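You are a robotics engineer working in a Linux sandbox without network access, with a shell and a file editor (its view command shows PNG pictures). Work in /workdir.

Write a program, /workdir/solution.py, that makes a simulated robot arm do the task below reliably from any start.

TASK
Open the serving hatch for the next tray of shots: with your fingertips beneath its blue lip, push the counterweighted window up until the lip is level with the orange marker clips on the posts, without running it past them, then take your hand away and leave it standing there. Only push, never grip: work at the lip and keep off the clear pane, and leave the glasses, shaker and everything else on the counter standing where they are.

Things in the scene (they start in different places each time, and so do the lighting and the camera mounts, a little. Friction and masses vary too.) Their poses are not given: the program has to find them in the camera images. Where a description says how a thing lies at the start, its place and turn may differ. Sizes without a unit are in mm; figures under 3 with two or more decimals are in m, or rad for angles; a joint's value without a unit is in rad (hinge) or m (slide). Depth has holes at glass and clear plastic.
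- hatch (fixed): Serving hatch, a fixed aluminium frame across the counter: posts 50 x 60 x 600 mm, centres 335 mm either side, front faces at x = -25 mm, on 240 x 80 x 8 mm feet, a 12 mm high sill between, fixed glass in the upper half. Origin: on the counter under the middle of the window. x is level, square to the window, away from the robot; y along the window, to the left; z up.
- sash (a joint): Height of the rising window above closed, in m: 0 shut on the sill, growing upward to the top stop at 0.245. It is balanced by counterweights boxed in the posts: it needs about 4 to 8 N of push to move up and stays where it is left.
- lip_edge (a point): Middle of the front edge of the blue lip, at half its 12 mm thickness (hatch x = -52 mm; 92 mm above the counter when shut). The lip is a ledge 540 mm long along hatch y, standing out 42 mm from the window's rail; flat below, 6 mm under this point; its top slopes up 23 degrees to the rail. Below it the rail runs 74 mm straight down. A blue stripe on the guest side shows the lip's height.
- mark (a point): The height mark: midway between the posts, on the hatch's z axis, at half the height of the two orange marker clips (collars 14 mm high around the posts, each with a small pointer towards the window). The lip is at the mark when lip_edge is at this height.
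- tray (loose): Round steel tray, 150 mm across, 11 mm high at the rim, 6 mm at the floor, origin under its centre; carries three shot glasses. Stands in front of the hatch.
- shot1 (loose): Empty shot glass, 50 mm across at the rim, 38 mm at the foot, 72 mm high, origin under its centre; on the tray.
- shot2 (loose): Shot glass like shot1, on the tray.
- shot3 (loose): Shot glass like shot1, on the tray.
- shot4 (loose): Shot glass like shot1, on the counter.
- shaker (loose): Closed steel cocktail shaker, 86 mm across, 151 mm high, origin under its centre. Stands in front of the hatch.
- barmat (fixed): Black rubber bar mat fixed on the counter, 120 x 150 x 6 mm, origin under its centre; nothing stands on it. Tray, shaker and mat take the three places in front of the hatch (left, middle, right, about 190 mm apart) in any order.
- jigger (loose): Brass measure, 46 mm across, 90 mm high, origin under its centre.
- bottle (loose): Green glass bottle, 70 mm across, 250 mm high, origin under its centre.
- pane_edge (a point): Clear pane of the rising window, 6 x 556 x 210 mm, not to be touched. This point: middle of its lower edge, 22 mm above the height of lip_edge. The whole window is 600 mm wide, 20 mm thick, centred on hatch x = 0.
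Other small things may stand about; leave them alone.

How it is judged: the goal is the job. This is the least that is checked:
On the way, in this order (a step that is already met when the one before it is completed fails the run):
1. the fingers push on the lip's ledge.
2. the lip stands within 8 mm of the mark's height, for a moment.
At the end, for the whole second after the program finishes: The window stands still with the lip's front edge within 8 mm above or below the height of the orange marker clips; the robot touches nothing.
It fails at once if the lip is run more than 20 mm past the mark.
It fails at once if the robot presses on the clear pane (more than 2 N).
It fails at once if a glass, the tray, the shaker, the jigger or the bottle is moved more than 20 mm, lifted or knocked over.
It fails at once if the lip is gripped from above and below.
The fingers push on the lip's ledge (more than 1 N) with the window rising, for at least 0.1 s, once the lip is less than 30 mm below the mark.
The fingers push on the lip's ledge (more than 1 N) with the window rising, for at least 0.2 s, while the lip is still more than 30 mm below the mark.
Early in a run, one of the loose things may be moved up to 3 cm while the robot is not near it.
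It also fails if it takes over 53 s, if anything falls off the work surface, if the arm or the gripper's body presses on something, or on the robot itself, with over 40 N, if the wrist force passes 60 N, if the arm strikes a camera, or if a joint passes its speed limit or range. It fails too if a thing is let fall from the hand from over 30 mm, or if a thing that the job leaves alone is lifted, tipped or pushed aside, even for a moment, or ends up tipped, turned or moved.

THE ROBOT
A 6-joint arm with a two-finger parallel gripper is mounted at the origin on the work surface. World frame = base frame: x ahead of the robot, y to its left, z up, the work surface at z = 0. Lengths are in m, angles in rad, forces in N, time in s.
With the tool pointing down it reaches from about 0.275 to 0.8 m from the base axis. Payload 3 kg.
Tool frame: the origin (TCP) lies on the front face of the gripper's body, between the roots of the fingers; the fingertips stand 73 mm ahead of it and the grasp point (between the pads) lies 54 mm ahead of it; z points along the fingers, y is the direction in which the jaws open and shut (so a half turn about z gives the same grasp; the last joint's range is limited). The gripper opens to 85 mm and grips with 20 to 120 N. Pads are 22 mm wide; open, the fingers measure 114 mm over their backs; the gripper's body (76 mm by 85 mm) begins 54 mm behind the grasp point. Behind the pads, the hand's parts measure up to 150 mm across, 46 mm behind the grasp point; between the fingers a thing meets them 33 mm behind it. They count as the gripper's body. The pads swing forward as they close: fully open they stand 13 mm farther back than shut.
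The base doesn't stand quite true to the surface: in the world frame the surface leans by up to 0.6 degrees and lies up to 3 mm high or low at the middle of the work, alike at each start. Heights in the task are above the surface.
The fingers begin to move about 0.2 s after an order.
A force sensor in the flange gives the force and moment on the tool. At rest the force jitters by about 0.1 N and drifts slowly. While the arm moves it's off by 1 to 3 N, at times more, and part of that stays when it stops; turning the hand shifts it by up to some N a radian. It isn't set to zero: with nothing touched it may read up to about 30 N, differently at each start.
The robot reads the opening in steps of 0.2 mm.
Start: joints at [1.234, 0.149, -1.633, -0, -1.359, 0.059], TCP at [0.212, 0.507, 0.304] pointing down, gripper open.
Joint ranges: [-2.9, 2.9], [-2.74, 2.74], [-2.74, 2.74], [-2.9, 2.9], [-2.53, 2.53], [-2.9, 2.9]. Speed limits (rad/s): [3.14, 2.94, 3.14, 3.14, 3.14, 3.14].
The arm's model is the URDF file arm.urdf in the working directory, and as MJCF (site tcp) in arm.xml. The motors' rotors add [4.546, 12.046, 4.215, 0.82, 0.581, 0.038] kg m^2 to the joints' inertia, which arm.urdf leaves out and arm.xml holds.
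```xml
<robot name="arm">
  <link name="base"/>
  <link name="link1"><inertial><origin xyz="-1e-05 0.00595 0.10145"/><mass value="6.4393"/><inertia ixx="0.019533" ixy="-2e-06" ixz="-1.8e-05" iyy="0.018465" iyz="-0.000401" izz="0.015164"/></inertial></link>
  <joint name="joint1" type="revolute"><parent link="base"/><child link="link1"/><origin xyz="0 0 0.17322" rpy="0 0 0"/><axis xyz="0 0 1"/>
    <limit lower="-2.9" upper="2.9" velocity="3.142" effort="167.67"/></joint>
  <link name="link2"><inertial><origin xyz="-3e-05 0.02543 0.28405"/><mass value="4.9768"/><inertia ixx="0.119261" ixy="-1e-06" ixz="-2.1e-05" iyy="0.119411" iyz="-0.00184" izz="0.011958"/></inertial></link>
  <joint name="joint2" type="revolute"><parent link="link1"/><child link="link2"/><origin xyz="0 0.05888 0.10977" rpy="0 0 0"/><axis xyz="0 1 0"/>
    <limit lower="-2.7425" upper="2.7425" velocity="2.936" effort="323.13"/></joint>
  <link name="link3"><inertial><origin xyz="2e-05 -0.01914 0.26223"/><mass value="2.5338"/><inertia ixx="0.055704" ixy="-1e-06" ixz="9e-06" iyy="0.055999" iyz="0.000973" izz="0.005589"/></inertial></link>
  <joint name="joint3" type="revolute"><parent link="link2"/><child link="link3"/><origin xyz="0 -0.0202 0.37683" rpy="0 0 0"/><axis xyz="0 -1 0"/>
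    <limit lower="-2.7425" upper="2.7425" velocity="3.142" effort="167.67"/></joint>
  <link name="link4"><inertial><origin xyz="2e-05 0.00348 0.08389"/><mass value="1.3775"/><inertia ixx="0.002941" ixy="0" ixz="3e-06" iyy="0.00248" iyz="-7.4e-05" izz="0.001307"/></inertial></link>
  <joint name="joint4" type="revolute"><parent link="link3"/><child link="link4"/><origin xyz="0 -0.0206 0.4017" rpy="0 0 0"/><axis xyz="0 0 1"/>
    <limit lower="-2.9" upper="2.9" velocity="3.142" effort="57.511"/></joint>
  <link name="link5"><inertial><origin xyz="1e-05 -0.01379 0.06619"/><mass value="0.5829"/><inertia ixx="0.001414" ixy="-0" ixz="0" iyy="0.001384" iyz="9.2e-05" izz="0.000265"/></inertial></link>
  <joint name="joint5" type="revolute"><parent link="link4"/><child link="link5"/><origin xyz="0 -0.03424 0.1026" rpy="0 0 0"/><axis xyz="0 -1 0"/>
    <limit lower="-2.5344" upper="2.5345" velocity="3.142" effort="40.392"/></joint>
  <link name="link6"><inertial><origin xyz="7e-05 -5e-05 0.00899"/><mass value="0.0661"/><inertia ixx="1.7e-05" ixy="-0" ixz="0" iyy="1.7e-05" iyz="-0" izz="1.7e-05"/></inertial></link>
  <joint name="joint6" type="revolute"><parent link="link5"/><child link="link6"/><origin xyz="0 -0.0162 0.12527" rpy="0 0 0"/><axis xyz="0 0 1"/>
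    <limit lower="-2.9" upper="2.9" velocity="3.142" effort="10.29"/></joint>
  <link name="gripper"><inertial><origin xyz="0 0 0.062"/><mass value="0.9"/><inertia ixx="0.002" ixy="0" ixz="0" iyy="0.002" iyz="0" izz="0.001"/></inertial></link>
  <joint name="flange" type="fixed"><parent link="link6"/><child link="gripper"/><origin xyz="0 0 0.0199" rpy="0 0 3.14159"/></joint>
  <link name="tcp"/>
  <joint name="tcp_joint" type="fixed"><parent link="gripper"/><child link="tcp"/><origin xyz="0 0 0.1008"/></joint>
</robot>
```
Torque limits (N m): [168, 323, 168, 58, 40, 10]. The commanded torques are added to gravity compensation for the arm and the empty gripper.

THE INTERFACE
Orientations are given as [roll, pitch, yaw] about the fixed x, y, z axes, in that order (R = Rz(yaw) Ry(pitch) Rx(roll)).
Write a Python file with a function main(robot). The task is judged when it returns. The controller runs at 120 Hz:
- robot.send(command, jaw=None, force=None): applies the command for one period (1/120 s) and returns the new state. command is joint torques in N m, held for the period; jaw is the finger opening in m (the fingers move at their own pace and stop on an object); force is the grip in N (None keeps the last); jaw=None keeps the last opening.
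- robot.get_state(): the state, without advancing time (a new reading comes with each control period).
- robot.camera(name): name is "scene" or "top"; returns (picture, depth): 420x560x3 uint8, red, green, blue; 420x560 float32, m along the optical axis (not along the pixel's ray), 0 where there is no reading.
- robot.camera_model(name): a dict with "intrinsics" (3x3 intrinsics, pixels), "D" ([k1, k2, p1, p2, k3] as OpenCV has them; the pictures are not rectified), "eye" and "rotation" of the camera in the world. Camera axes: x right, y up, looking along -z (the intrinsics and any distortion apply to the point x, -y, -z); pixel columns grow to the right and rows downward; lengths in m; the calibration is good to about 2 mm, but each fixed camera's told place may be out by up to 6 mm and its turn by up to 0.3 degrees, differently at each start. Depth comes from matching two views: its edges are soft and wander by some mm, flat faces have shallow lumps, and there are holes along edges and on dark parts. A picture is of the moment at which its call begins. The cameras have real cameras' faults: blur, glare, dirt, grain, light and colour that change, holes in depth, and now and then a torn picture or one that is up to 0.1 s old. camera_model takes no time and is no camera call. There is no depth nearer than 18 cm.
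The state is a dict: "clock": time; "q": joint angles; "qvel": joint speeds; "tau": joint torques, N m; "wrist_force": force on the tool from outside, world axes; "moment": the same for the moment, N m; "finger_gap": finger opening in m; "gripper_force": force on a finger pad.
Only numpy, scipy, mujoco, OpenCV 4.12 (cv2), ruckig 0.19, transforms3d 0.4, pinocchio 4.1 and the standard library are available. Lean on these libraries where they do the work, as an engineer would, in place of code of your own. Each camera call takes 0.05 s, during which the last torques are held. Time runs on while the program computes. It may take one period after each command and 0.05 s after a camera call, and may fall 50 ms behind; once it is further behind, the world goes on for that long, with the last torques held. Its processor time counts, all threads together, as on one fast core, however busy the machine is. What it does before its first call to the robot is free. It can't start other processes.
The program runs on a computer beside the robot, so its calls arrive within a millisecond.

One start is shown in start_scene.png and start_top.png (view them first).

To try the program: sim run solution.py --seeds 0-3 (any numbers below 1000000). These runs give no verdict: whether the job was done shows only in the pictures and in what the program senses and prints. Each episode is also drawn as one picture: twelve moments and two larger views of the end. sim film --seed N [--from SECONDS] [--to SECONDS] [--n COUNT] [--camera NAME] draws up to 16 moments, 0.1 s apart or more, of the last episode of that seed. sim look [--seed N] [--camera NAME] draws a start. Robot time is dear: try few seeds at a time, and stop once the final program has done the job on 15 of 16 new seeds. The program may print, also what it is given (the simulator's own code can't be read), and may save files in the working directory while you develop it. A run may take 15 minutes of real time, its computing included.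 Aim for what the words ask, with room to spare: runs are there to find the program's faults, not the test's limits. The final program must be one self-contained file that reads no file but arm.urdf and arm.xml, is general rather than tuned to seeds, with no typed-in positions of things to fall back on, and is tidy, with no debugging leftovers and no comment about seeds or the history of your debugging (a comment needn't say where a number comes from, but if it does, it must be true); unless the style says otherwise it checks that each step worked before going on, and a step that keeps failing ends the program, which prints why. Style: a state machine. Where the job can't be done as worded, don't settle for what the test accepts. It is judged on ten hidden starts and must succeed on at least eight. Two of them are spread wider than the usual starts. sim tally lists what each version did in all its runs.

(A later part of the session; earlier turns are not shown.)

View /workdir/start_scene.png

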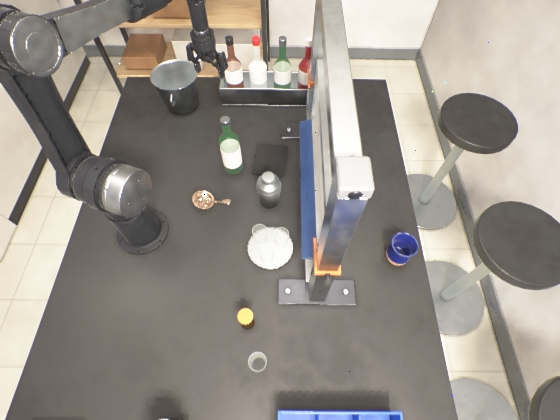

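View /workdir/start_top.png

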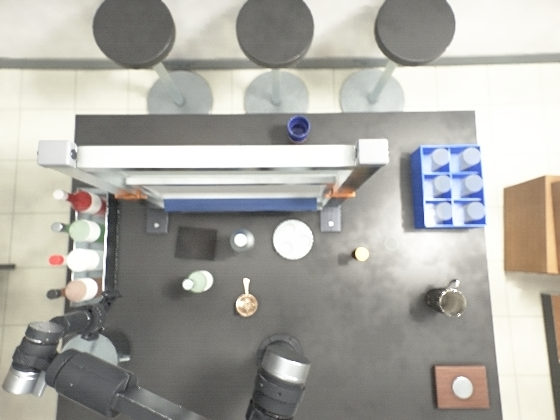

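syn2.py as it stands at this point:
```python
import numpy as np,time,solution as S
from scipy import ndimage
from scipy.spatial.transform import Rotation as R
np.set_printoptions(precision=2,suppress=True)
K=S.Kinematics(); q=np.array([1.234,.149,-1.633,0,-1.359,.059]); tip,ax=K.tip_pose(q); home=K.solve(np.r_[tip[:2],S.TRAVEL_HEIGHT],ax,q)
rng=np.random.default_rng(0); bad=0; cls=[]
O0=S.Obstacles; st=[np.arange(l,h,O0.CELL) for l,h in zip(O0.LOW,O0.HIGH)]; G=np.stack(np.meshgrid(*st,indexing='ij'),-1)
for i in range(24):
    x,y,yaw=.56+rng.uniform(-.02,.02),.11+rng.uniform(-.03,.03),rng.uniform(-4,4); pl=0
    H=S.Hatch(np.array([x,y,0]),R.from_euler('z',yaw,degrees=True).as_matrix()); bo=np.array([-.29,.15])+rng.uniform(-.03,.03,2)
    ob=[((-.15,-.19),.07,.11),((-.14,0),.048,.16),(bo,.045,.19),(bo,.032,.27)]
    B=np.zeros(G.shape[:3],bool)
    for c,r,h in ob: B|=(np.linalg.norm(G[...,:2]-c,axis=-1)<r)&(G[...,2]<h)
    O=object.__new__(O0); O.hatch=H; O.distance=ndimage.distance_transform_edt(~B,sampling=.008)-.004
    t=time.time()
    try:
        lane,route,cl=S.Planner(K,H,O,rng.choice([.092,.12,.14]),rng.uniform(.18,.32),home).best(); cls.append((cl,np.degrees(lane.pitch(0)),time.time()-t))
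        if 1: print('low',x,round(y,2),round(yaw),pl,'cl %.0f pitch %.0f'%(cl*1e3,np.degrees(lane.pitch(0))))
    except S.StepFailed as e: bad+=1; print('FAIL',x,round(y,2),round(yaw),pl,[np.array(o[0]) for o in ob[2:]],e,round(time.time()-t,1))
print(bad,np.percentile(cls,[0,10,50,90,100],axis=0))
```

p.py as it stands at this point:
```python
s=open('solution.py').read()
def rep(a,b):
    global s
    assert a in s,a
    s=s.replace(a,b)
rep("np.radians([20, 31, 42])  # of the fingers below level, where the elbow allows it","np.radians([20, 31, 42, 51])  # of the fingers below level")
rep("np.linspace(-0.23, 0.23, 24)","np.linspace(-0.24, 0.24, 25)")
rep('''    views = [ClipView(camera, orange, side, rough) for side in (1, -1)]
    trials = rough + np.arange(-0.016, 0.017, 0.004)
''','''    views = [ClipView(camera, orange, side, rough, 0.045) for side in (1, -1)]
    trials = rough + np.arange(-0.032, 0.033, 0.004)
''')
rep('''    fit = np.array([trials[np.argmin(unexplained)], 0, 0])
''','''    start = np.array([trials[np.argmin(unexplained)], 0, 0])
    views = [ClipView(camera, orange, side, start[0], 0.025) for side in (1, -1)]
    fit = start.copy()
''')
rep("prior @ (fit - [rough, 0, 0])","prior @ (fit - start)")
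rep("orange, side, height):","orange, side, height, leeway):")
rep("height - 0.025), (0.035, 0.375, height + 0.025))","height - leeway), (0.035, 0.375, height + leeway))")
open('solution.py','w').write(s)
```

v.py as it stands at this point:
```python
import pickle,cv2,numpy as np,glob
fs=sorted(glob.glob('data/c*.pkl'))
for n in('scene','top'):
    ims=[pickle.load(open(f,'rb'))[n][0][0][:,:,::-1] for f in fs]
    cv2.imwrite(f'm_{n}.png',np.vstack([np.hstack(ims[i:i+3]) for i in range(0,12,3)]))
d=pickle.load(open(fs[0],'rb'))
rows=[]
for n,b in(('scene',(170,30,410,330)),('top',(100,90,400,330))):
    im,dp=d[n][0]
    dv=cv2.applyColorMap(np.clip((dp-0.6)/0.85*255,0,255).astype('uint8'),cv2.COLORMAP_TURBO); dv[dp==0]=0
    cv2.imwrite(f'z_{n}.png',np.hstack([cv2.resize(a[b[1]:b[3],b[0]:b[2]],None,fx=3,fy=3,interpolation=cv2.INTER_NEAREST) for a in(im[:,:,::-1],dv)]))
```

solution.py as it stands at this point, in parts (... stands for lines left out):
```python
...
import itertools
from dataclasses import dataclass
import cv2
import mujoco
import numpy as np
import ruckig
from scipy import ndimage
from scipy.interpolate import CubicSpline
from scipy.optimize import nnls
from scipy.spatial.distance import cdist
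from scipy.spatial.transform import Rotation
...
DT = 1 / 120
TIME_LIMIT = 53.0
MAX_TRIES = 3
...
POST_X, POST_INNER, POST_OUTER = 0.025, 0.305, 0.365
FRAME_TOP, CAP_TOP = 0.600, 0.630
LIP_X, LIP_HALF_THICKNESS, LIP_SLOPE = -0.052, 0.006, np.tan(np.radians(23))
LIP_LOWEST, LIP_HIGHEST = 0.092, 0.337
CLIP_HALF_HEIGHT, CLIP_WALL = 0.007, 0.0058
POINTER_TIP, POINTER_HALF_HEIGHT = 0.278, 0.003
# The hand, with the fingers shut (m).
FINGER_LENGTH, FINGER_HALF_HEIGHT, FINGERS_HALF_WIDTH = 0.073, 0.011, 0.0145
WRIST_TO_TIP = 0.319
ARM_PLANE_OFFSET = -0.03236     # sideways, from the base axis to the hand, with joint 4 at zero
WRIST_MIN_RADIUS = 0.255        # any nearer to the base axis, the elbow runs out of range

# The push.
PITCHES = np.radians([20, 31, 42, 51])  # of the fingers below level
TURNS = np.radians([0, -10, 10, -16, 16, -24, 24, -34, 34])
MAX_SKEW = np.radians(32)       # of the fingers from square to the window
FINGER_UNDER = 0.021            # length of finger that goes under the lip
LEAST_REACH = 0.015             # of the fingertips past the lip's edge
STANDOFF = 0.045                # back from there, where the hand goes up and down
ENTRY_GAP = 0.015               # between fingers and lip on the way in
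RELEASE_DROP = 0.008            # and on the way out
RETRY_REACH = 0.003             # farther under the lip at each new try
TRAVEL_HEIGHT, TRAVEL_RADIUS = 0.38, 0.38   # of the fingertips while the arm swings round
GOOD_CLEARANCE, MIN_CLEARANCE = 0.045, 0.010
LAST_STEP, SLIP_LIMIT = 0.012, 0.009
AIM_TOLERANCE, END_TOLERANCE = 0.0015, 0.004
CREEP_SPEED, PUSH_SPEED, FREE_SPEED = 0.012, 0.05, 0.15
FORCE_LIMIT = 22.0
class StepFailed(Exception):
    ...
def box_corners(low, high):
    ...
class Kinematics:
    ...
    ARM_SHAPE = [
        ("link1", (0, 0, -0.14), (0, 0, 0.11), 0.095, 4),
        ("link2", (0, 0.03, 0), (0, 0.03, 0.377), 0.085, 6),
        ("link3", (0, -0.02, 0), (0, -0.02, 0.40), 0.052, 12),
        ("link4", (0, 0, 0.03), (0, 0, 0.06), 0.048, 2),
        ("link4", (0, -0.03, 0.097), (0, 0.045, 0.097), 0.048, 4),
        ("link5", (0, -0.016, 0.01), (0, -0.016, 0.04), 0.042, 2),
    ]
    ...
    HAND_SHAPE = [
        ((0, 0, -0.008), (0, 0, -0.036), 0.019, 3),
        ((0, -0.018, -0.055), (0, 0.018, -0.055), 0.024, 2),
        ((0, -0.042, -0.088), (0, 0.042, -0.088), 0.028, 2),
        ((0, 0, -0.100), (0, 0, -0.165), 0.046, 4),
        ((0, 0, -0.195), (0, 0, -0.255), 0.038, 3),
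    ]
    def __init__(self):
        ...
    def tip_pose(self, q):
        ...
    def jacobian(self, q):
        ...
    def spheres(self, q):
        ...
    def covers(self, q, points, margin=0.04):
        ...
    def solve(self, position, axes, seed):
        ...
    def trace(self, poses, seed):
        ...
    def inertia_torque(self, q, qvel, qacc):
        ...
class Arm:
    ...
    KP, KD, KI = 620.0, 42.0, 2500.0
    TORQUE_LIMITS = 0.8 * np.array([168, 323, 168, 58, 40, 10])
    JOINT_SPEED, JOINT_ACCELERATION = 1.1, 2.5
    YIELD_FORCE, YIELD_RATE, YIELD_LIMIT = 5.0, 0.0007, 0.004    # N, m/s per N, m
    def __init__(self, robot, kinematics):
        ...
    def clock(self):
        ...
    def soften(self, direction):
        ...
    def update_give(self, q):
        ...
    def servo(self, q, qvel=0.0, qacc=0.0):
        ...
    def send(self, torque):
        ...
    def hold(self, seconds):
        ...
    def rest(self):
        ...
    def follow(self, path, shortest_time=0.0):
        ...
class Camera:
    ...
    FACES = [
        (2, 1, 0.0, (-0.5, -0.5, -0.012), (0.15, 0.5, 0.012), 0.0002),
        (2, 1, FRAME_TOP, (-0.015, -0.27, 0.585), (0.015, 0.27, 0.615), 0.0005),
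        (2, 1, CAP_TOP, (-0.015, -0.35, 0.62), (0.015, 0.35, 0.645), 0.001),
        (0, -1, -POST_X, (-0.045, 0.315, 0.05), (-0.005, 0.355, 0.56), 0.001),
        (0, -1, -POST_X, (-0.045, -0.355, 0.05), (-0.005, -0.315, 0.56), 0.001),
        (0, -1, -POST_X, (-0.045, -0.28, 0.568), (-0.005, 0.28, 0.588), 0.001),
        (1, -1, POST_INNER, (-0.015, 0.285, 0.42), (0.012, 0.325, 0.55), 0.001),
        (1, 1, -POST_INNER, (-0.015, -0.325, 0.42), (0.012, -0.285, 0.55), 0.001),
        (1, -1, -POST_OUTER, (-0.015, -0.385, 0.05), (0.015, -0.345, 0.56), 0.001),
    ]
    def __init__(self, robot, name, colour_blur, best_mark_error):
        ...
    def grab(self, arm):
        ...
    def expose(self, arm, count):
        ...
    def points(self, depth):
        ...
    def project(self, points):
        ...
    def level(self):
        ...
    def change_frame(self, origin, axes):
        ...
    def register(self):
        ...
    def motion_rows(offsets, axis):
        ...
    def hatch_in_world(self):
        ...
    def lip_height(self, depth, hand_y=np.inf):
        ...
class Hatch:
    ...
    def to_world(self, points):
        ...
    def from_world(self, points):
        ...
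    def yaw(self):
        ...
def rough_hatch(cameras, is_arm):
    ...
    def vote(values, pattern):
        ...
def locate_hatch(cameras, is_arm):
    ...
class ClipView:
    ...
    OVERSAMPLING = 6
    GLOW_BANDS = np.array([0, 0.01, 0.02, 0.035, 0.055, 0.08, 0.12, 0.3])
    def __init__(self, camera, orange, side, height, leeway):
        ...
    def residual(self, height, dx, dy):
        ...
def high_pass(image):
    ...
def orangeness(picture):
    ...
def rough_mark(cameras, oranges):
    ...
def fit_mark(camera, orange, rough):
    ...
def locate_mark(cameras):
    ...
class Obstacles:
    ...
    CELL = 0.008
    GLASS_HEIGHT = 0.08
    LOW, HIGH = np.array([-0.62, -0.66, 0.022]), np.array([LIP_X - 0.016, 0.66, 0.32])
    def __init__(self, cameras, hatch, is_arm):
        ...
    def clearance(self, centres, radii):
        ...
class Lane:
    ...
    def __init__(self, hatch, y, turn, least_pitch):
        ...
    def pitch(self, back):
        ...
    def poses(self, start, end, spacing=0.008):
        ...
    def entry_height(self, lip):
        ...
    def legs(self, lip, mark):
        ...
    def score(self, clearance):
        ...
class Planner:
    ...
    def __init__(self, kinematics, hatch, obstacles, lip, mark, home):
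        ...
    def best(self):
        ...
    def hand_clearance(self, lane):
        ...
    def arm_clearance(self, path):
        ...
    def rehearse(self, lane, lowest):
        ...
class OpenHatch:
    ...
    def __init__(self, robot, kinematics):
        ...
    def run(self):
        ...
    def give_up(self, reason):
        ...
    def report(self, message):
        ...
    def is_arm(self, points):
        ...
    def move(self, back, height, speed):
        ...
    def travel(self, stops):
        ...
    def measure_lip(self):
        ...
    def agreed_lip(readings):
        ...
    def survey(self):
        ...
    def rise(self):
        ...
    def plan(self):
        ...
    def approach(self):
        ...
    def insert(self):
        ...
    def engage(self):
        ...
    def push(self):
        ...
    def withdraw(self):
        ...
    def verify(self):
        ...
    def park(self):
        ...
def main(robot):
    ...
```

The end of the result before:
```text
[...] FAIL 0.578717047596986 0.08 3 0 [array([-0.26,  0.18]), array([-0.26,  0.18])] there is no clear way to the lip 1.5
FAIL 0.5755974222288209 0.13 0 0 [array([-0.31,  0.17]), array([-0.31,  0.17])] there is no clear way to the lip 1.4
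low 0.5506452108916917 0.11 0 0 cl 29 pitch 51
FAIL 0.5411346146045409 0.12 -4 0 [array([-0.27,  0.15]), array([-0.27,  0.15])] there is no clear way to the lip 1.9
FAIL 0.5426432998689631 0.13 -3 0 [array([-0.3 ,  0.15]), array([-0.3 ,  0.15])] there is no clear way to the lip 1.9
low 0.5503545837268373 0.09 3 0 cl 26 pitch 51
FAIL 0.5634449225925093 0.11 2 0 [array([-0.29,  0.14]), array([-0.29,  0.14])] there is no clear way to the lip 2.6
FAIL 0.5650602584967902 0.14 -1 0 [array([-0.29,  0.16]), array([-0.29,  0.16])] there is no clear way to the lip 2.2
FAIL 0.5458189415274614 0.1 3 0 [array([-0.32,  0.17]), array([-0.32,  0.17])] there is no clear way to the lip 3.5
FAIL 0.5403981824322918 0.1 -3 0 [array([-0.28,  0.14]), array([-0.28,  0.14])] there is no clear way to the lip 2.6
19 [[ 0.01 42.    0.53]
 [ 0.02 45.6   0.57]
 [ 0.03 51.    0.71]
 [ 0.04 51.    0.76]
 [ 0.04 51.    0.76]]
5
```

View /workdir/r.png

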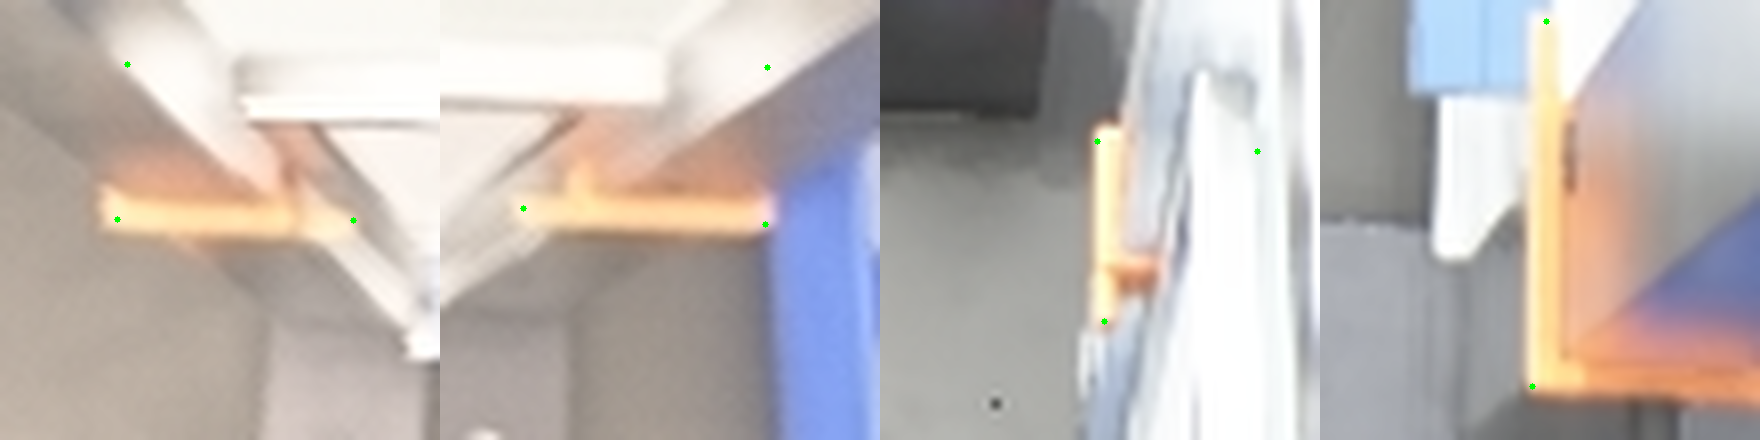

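```bash
cd /workdir; export OMP_NUM_THREADS=1 OPENBLAS_NUM_THREADS=1
python3 - <<'E'
s=open('syn2.py').read()
s=s.replace("np.set_print","import sys; exec(sys.argv[1]); np.set_print").replace("if 1: print('low',x,round(y,2),round(yaw),pl,'cl %.0f pitch %.0f'%(cl*1e3,np.degrees(lane.pitch(0))))","print('%.0f(y%.0f s%.0f p%.0f t%.0f)'%(cl*1e3,lane.y*100,np.degrees(lane.skew),np.degrees(lane.pitch(0)),np.degrees(lane.turn)),end=' ')").replace("print('FAIL',x,round(y,2),round(yaw),pl,[np.array(o[0]) for o in ob[2:]],e,round(time.time()-t,1))","print('X',end=' ')").replace("print(bad,np.percentile(cls,[0,10,50,90,100],axis=0))","print('\\n',sys.argv[1],bad)").replace('range(24)','range(16)')
open('syn2.py','w').write(s)
E
(python3 syn2.py "S.STANDOFF=.033" >l1 & python3 syn2.py "S.MAX_SKEW=.72" > l2 & python3 syn2.py "S.TURNS=np.radians([0,-10,10,-16,16,-24,24,-34,34,-44,-54,-64])" >l3 & python3 syn2.py "S.PITCHES=np.radians([20,31,42,51,60])" >l4 & wait); cat l1 l2 l3 l4; python3 syn2.py "S.MIN_CLEARANCE=-.03"
```

```text
13(y16 s17 p42 t-16) 41(y24 s-0 p51 t-34) X X X X X X X X 24(y24 s-1 p51 t-34) X X X X X 
 S.STANDOFF=.033 13
11(y16 s17 p42 t-16) 41(y24 s-0 p51 t-34) X X X X X X 11(y18 s41 p51 t10) X 12(y22 s41 p31 t10) X X 12(y18 s40 p51 t10) 13(y20 s39 p42 t10) X 
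 S.MAX_SKEW=.72 10
29(y24 s-25 p20 t-64) 80(y24 s-20 p20 t-54) 59(y24 s-23 p20 t-64) 68(y24 s-28 p26 t-64) 71(y24 s-27 p20 t-64) 47(y24 s-26 p20 t-64) 74(y24 s-25 p20 t-64) 53(y24 s-23 p20 t-64) 68(y24 s-29 p20 t-64) 42(y24 s-24 p21 t-64) 74(y24 s-22 p20 t-54) 49(y24 s-25 p20 t-64) 75(y24 s-30 p20 t-64) 57(y24 s-29 p20 t-64) 37(y24 s-23 p20 t-54) 39(y24 s-26 p20 t-64) 
 S.TURNS=np.radians([0,-10,10,-16,16,-24,24,-34,34,-44,-54,-64]) 0
11(y16 s17 p42 t-16) 41(y24 s-0 p51 t-34) X X 26(y24 s3 p60 t-34) X 31(y24 s5 p60 t-34) X 36(y24 s2 p60 t-34) 22(y24 s6 p60 t-34) 45(y24 s-1 p60 t-34) 12(y24 s5 p60 t-34) 16(y24 s0 p60 t-34) 30(y24 s1 p60 t-34) 14(y24 s-2 p60 t-34) X 
 S.PITCHES=np.radians([20,31,42,51,60]) 5
11(y16 s17 p42 t-16) 41(y24 s-0 p51 t-34) -22(y12 s8 p31 t-24) -8(y16 s29 p22 t0) -6(y14 s13 p31 t-16) 6(y16 s16 p42 t-16) -7(y-10 s17 p33 t10) -11(y16 s19 p20 t-16) -9(y-12 s1 p31 t0) -1(y16 s17 p31 t-16) 24(y24 s-1 p51 t-34) -4(y16 s17 p42 t-16) -14(y16 s28 p20 t0) -4(y14 s10 p31 t-16) 3(y18 s26 p20 t0) 2(y16 s16 p42 t-16) 
 S.MIN_CLEARANCE=-.03 0
```

```bash
cd /workdir; export OMP_NUM_THREADS=1 OPENBLAS_NUM_THREADS=1
python3 - <<'E'
s=open('solution.py').read()
s=s.replace("TURNS = np.radians([0, -10, 10, -16, 16, -24, 24, -34, 34])","TURNS = np.radians([0] + [side * turn for turn in (10, 16, 24, 34, 44, 54, 64) for side in (-1, 1)])")
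s=s.replace("[20, 31, 42, 51])  # of","[20, 31, 42])  # of")
open('solution.py','w').write(s)
E
python3 syn.py > l1 & python3 syn2.py "" > l2 & python3 off.py 'data/c*.pkl' | cut -d'|' -f2 | paste - - > l3 & wait; cat l1 l2 l3
```

```text
FAIL 0.52 -0.12 8 [-0.2  -0.    0.18] [array([-0.2 , -0.11]), array([-0.15, -0.09])] there is no clear way to the lip 6.5
FAIL 0.52 -0.09 -2 [ 0.01  0.18 -0.18] [array([-0.18,  0.37]), array([-0.19, -0.31]), array([-0.13, -0.31])] there is no clear way to the lip 9.0
low 0.77 0.11 -2 [-0.2   0.01  0.2 ] cl 13 pitch 20
FAIL 0.52 0.07 7 [ 0.01  0.2  -0.2 ] [array([-0.13,  0.31]), array([-0.17, -0.39]), array([-0.14, -0.33])] there is no clear way to the lip 8.0
FAIL 0.52 -0.08 7 [-0.01  0.19 -0.2 ] [array([-0.24, -0.31]), array([-0.14, -0.32])] there is no clear way to the lip 9.7
4 [[ 0.01 20.    0.28]
 [ 0.05 20.    0.31]
 [ 0.06 20.    0.44]
 [ 0.1  26.49  0.63]
 [ 0.13 42.    2.37]]
29(y24 s-25 p20 t-64) 80(y24 s-20 p20 t-54) 59(y24 s-23 p20 t-64) 68(y24 s-28 p26 t-64) 71(y24 s-27 p20 t-64) 47(y24 s-26 p20 t-64) 74(y24 s-25 p20 t-64) 53(y24 s-23 p20 t-64) 68(y24 s-29 p20 t-64) 42(y24 s-24 p21 t-64) 74(y24 s-22 p20 t-54) 49(y24 s-25 p20 t-64) 75(y24 s-30 p20 t-64) 57(y24 s-29 p20 t-64) 37(y24 s-23 p20 t-54) 39(y24 s-26 p20 t-64) 
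  0
 y 0.18 turn -34 skew -12 pitch 20 cl 82 [ 0.7 -0.4 -2.4 -1.4 -1.   1.8] [0.1 0.2 0.2 0.1 0.6]	       [ 0.5  0.3 -2.4 -2.1 -1.   2.8]
 y -0.22 turn 0 skew -23 pitch 20 cl 43 [-0.3 -0.4 -2.2 -0.  -0.1  0. ] [0.1 0.3 0.2 0.1 0.5]	       [-0.3  0.4 -2.2 -0.   0.7  0. ]
 y -0.18 turn 24 skew -0 pitch 42 cl 53 [-0.7 -0.2 -1.8  0.7 -0.9 -1. ] [0.1 0.3 0.2 0.2 0.6]	       [-0.7  0.3 -1.9  1.2 -0.5 -1.7]
 y 0.18 turn -16 skew 13 pitch 31 cl 41 [ 0.6 -0.2 -2.  -0.9 -0.5  1.1] [0.1 0.3 0.2 0.2 0.5]	       [ 0.4  0.4 -2.1 -2.6 -0.4  2.7]
 y 0.04 turn 0 skew 20 pitch 20 cl 59 [ 0.2 -0.6 -2.4 -0.  -0.1  0. ] [0.1 0.3 0.2 0.2 0.7]	       [ 0.2  0.3 -2.4 -0.   0.8  0. ]
 y 0.18 turn -24 skew 8 pitch 31 cl 13 [ 0.7 -0.2 -2.  -1.1 -0.6  1.4] [0.1 0.3 0.2 0.2 0.7]	       [ 0.6  0.4 -2.1 -2.3 -0.6  2.7]
 y 0.00 turn 0 skew -10 pitch 20 cl 50 [-0.1 -0.6 -2.4 -0.  -0.2  0. ] [0.1 0.3 0.2 0.2 0.6]	       [-0.1  0.4 -2.4 -0.   0.9  0. ]
 y 0.02 turn 0 skew 5 pitch 20 cl 53 [ 0.2 -0.6 -2.4 -0.  -0.1  0. ] [0.1 0.3 0.2 0.1 0.6]	       [ 0.2  0.4 -2.4 -0.   0.8  0. ]
 y -0.02 turn 0 skew -5 pitch 20 cl 61 [-0.1 -0.7 -2.3 -0.  -0.6  0. ] [0.1 0.3 0.3 0.1 0.5]	       [-0.1  0.1 -2.6 -0.   0.8  0. ]
 y -0.24 turn 0 skew -10 pitch 20 cl 101 [-0.2 -0.6 -2.4 -0.  -0.1  0. ] [0.1 0.3 0.2 0.2 0.4]	       [-0.2  0.2 -2.4 -0.   0.7  0. ]
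 y 0.22 turn -10 skew 21 pitch 20 cl 59 [ 0.3 -0.4 -2.2  2.7  0.1 -2.7] [0.1 0.3 0.2 0.2 0.7]	       [ 0.6  0.4 -2.2  0.4  0.7 -0.2]
 y 0.22 turn -24 skew -5 pitch 20 cl 105 [ 0.4 -0.2 -2.2 -1.6 -0.6  1.8] [0.1 0.3 0.2 0.2 0.5]	       [ 0.3  0.4 -2.2 -2.5 -0.8  2.8]
```

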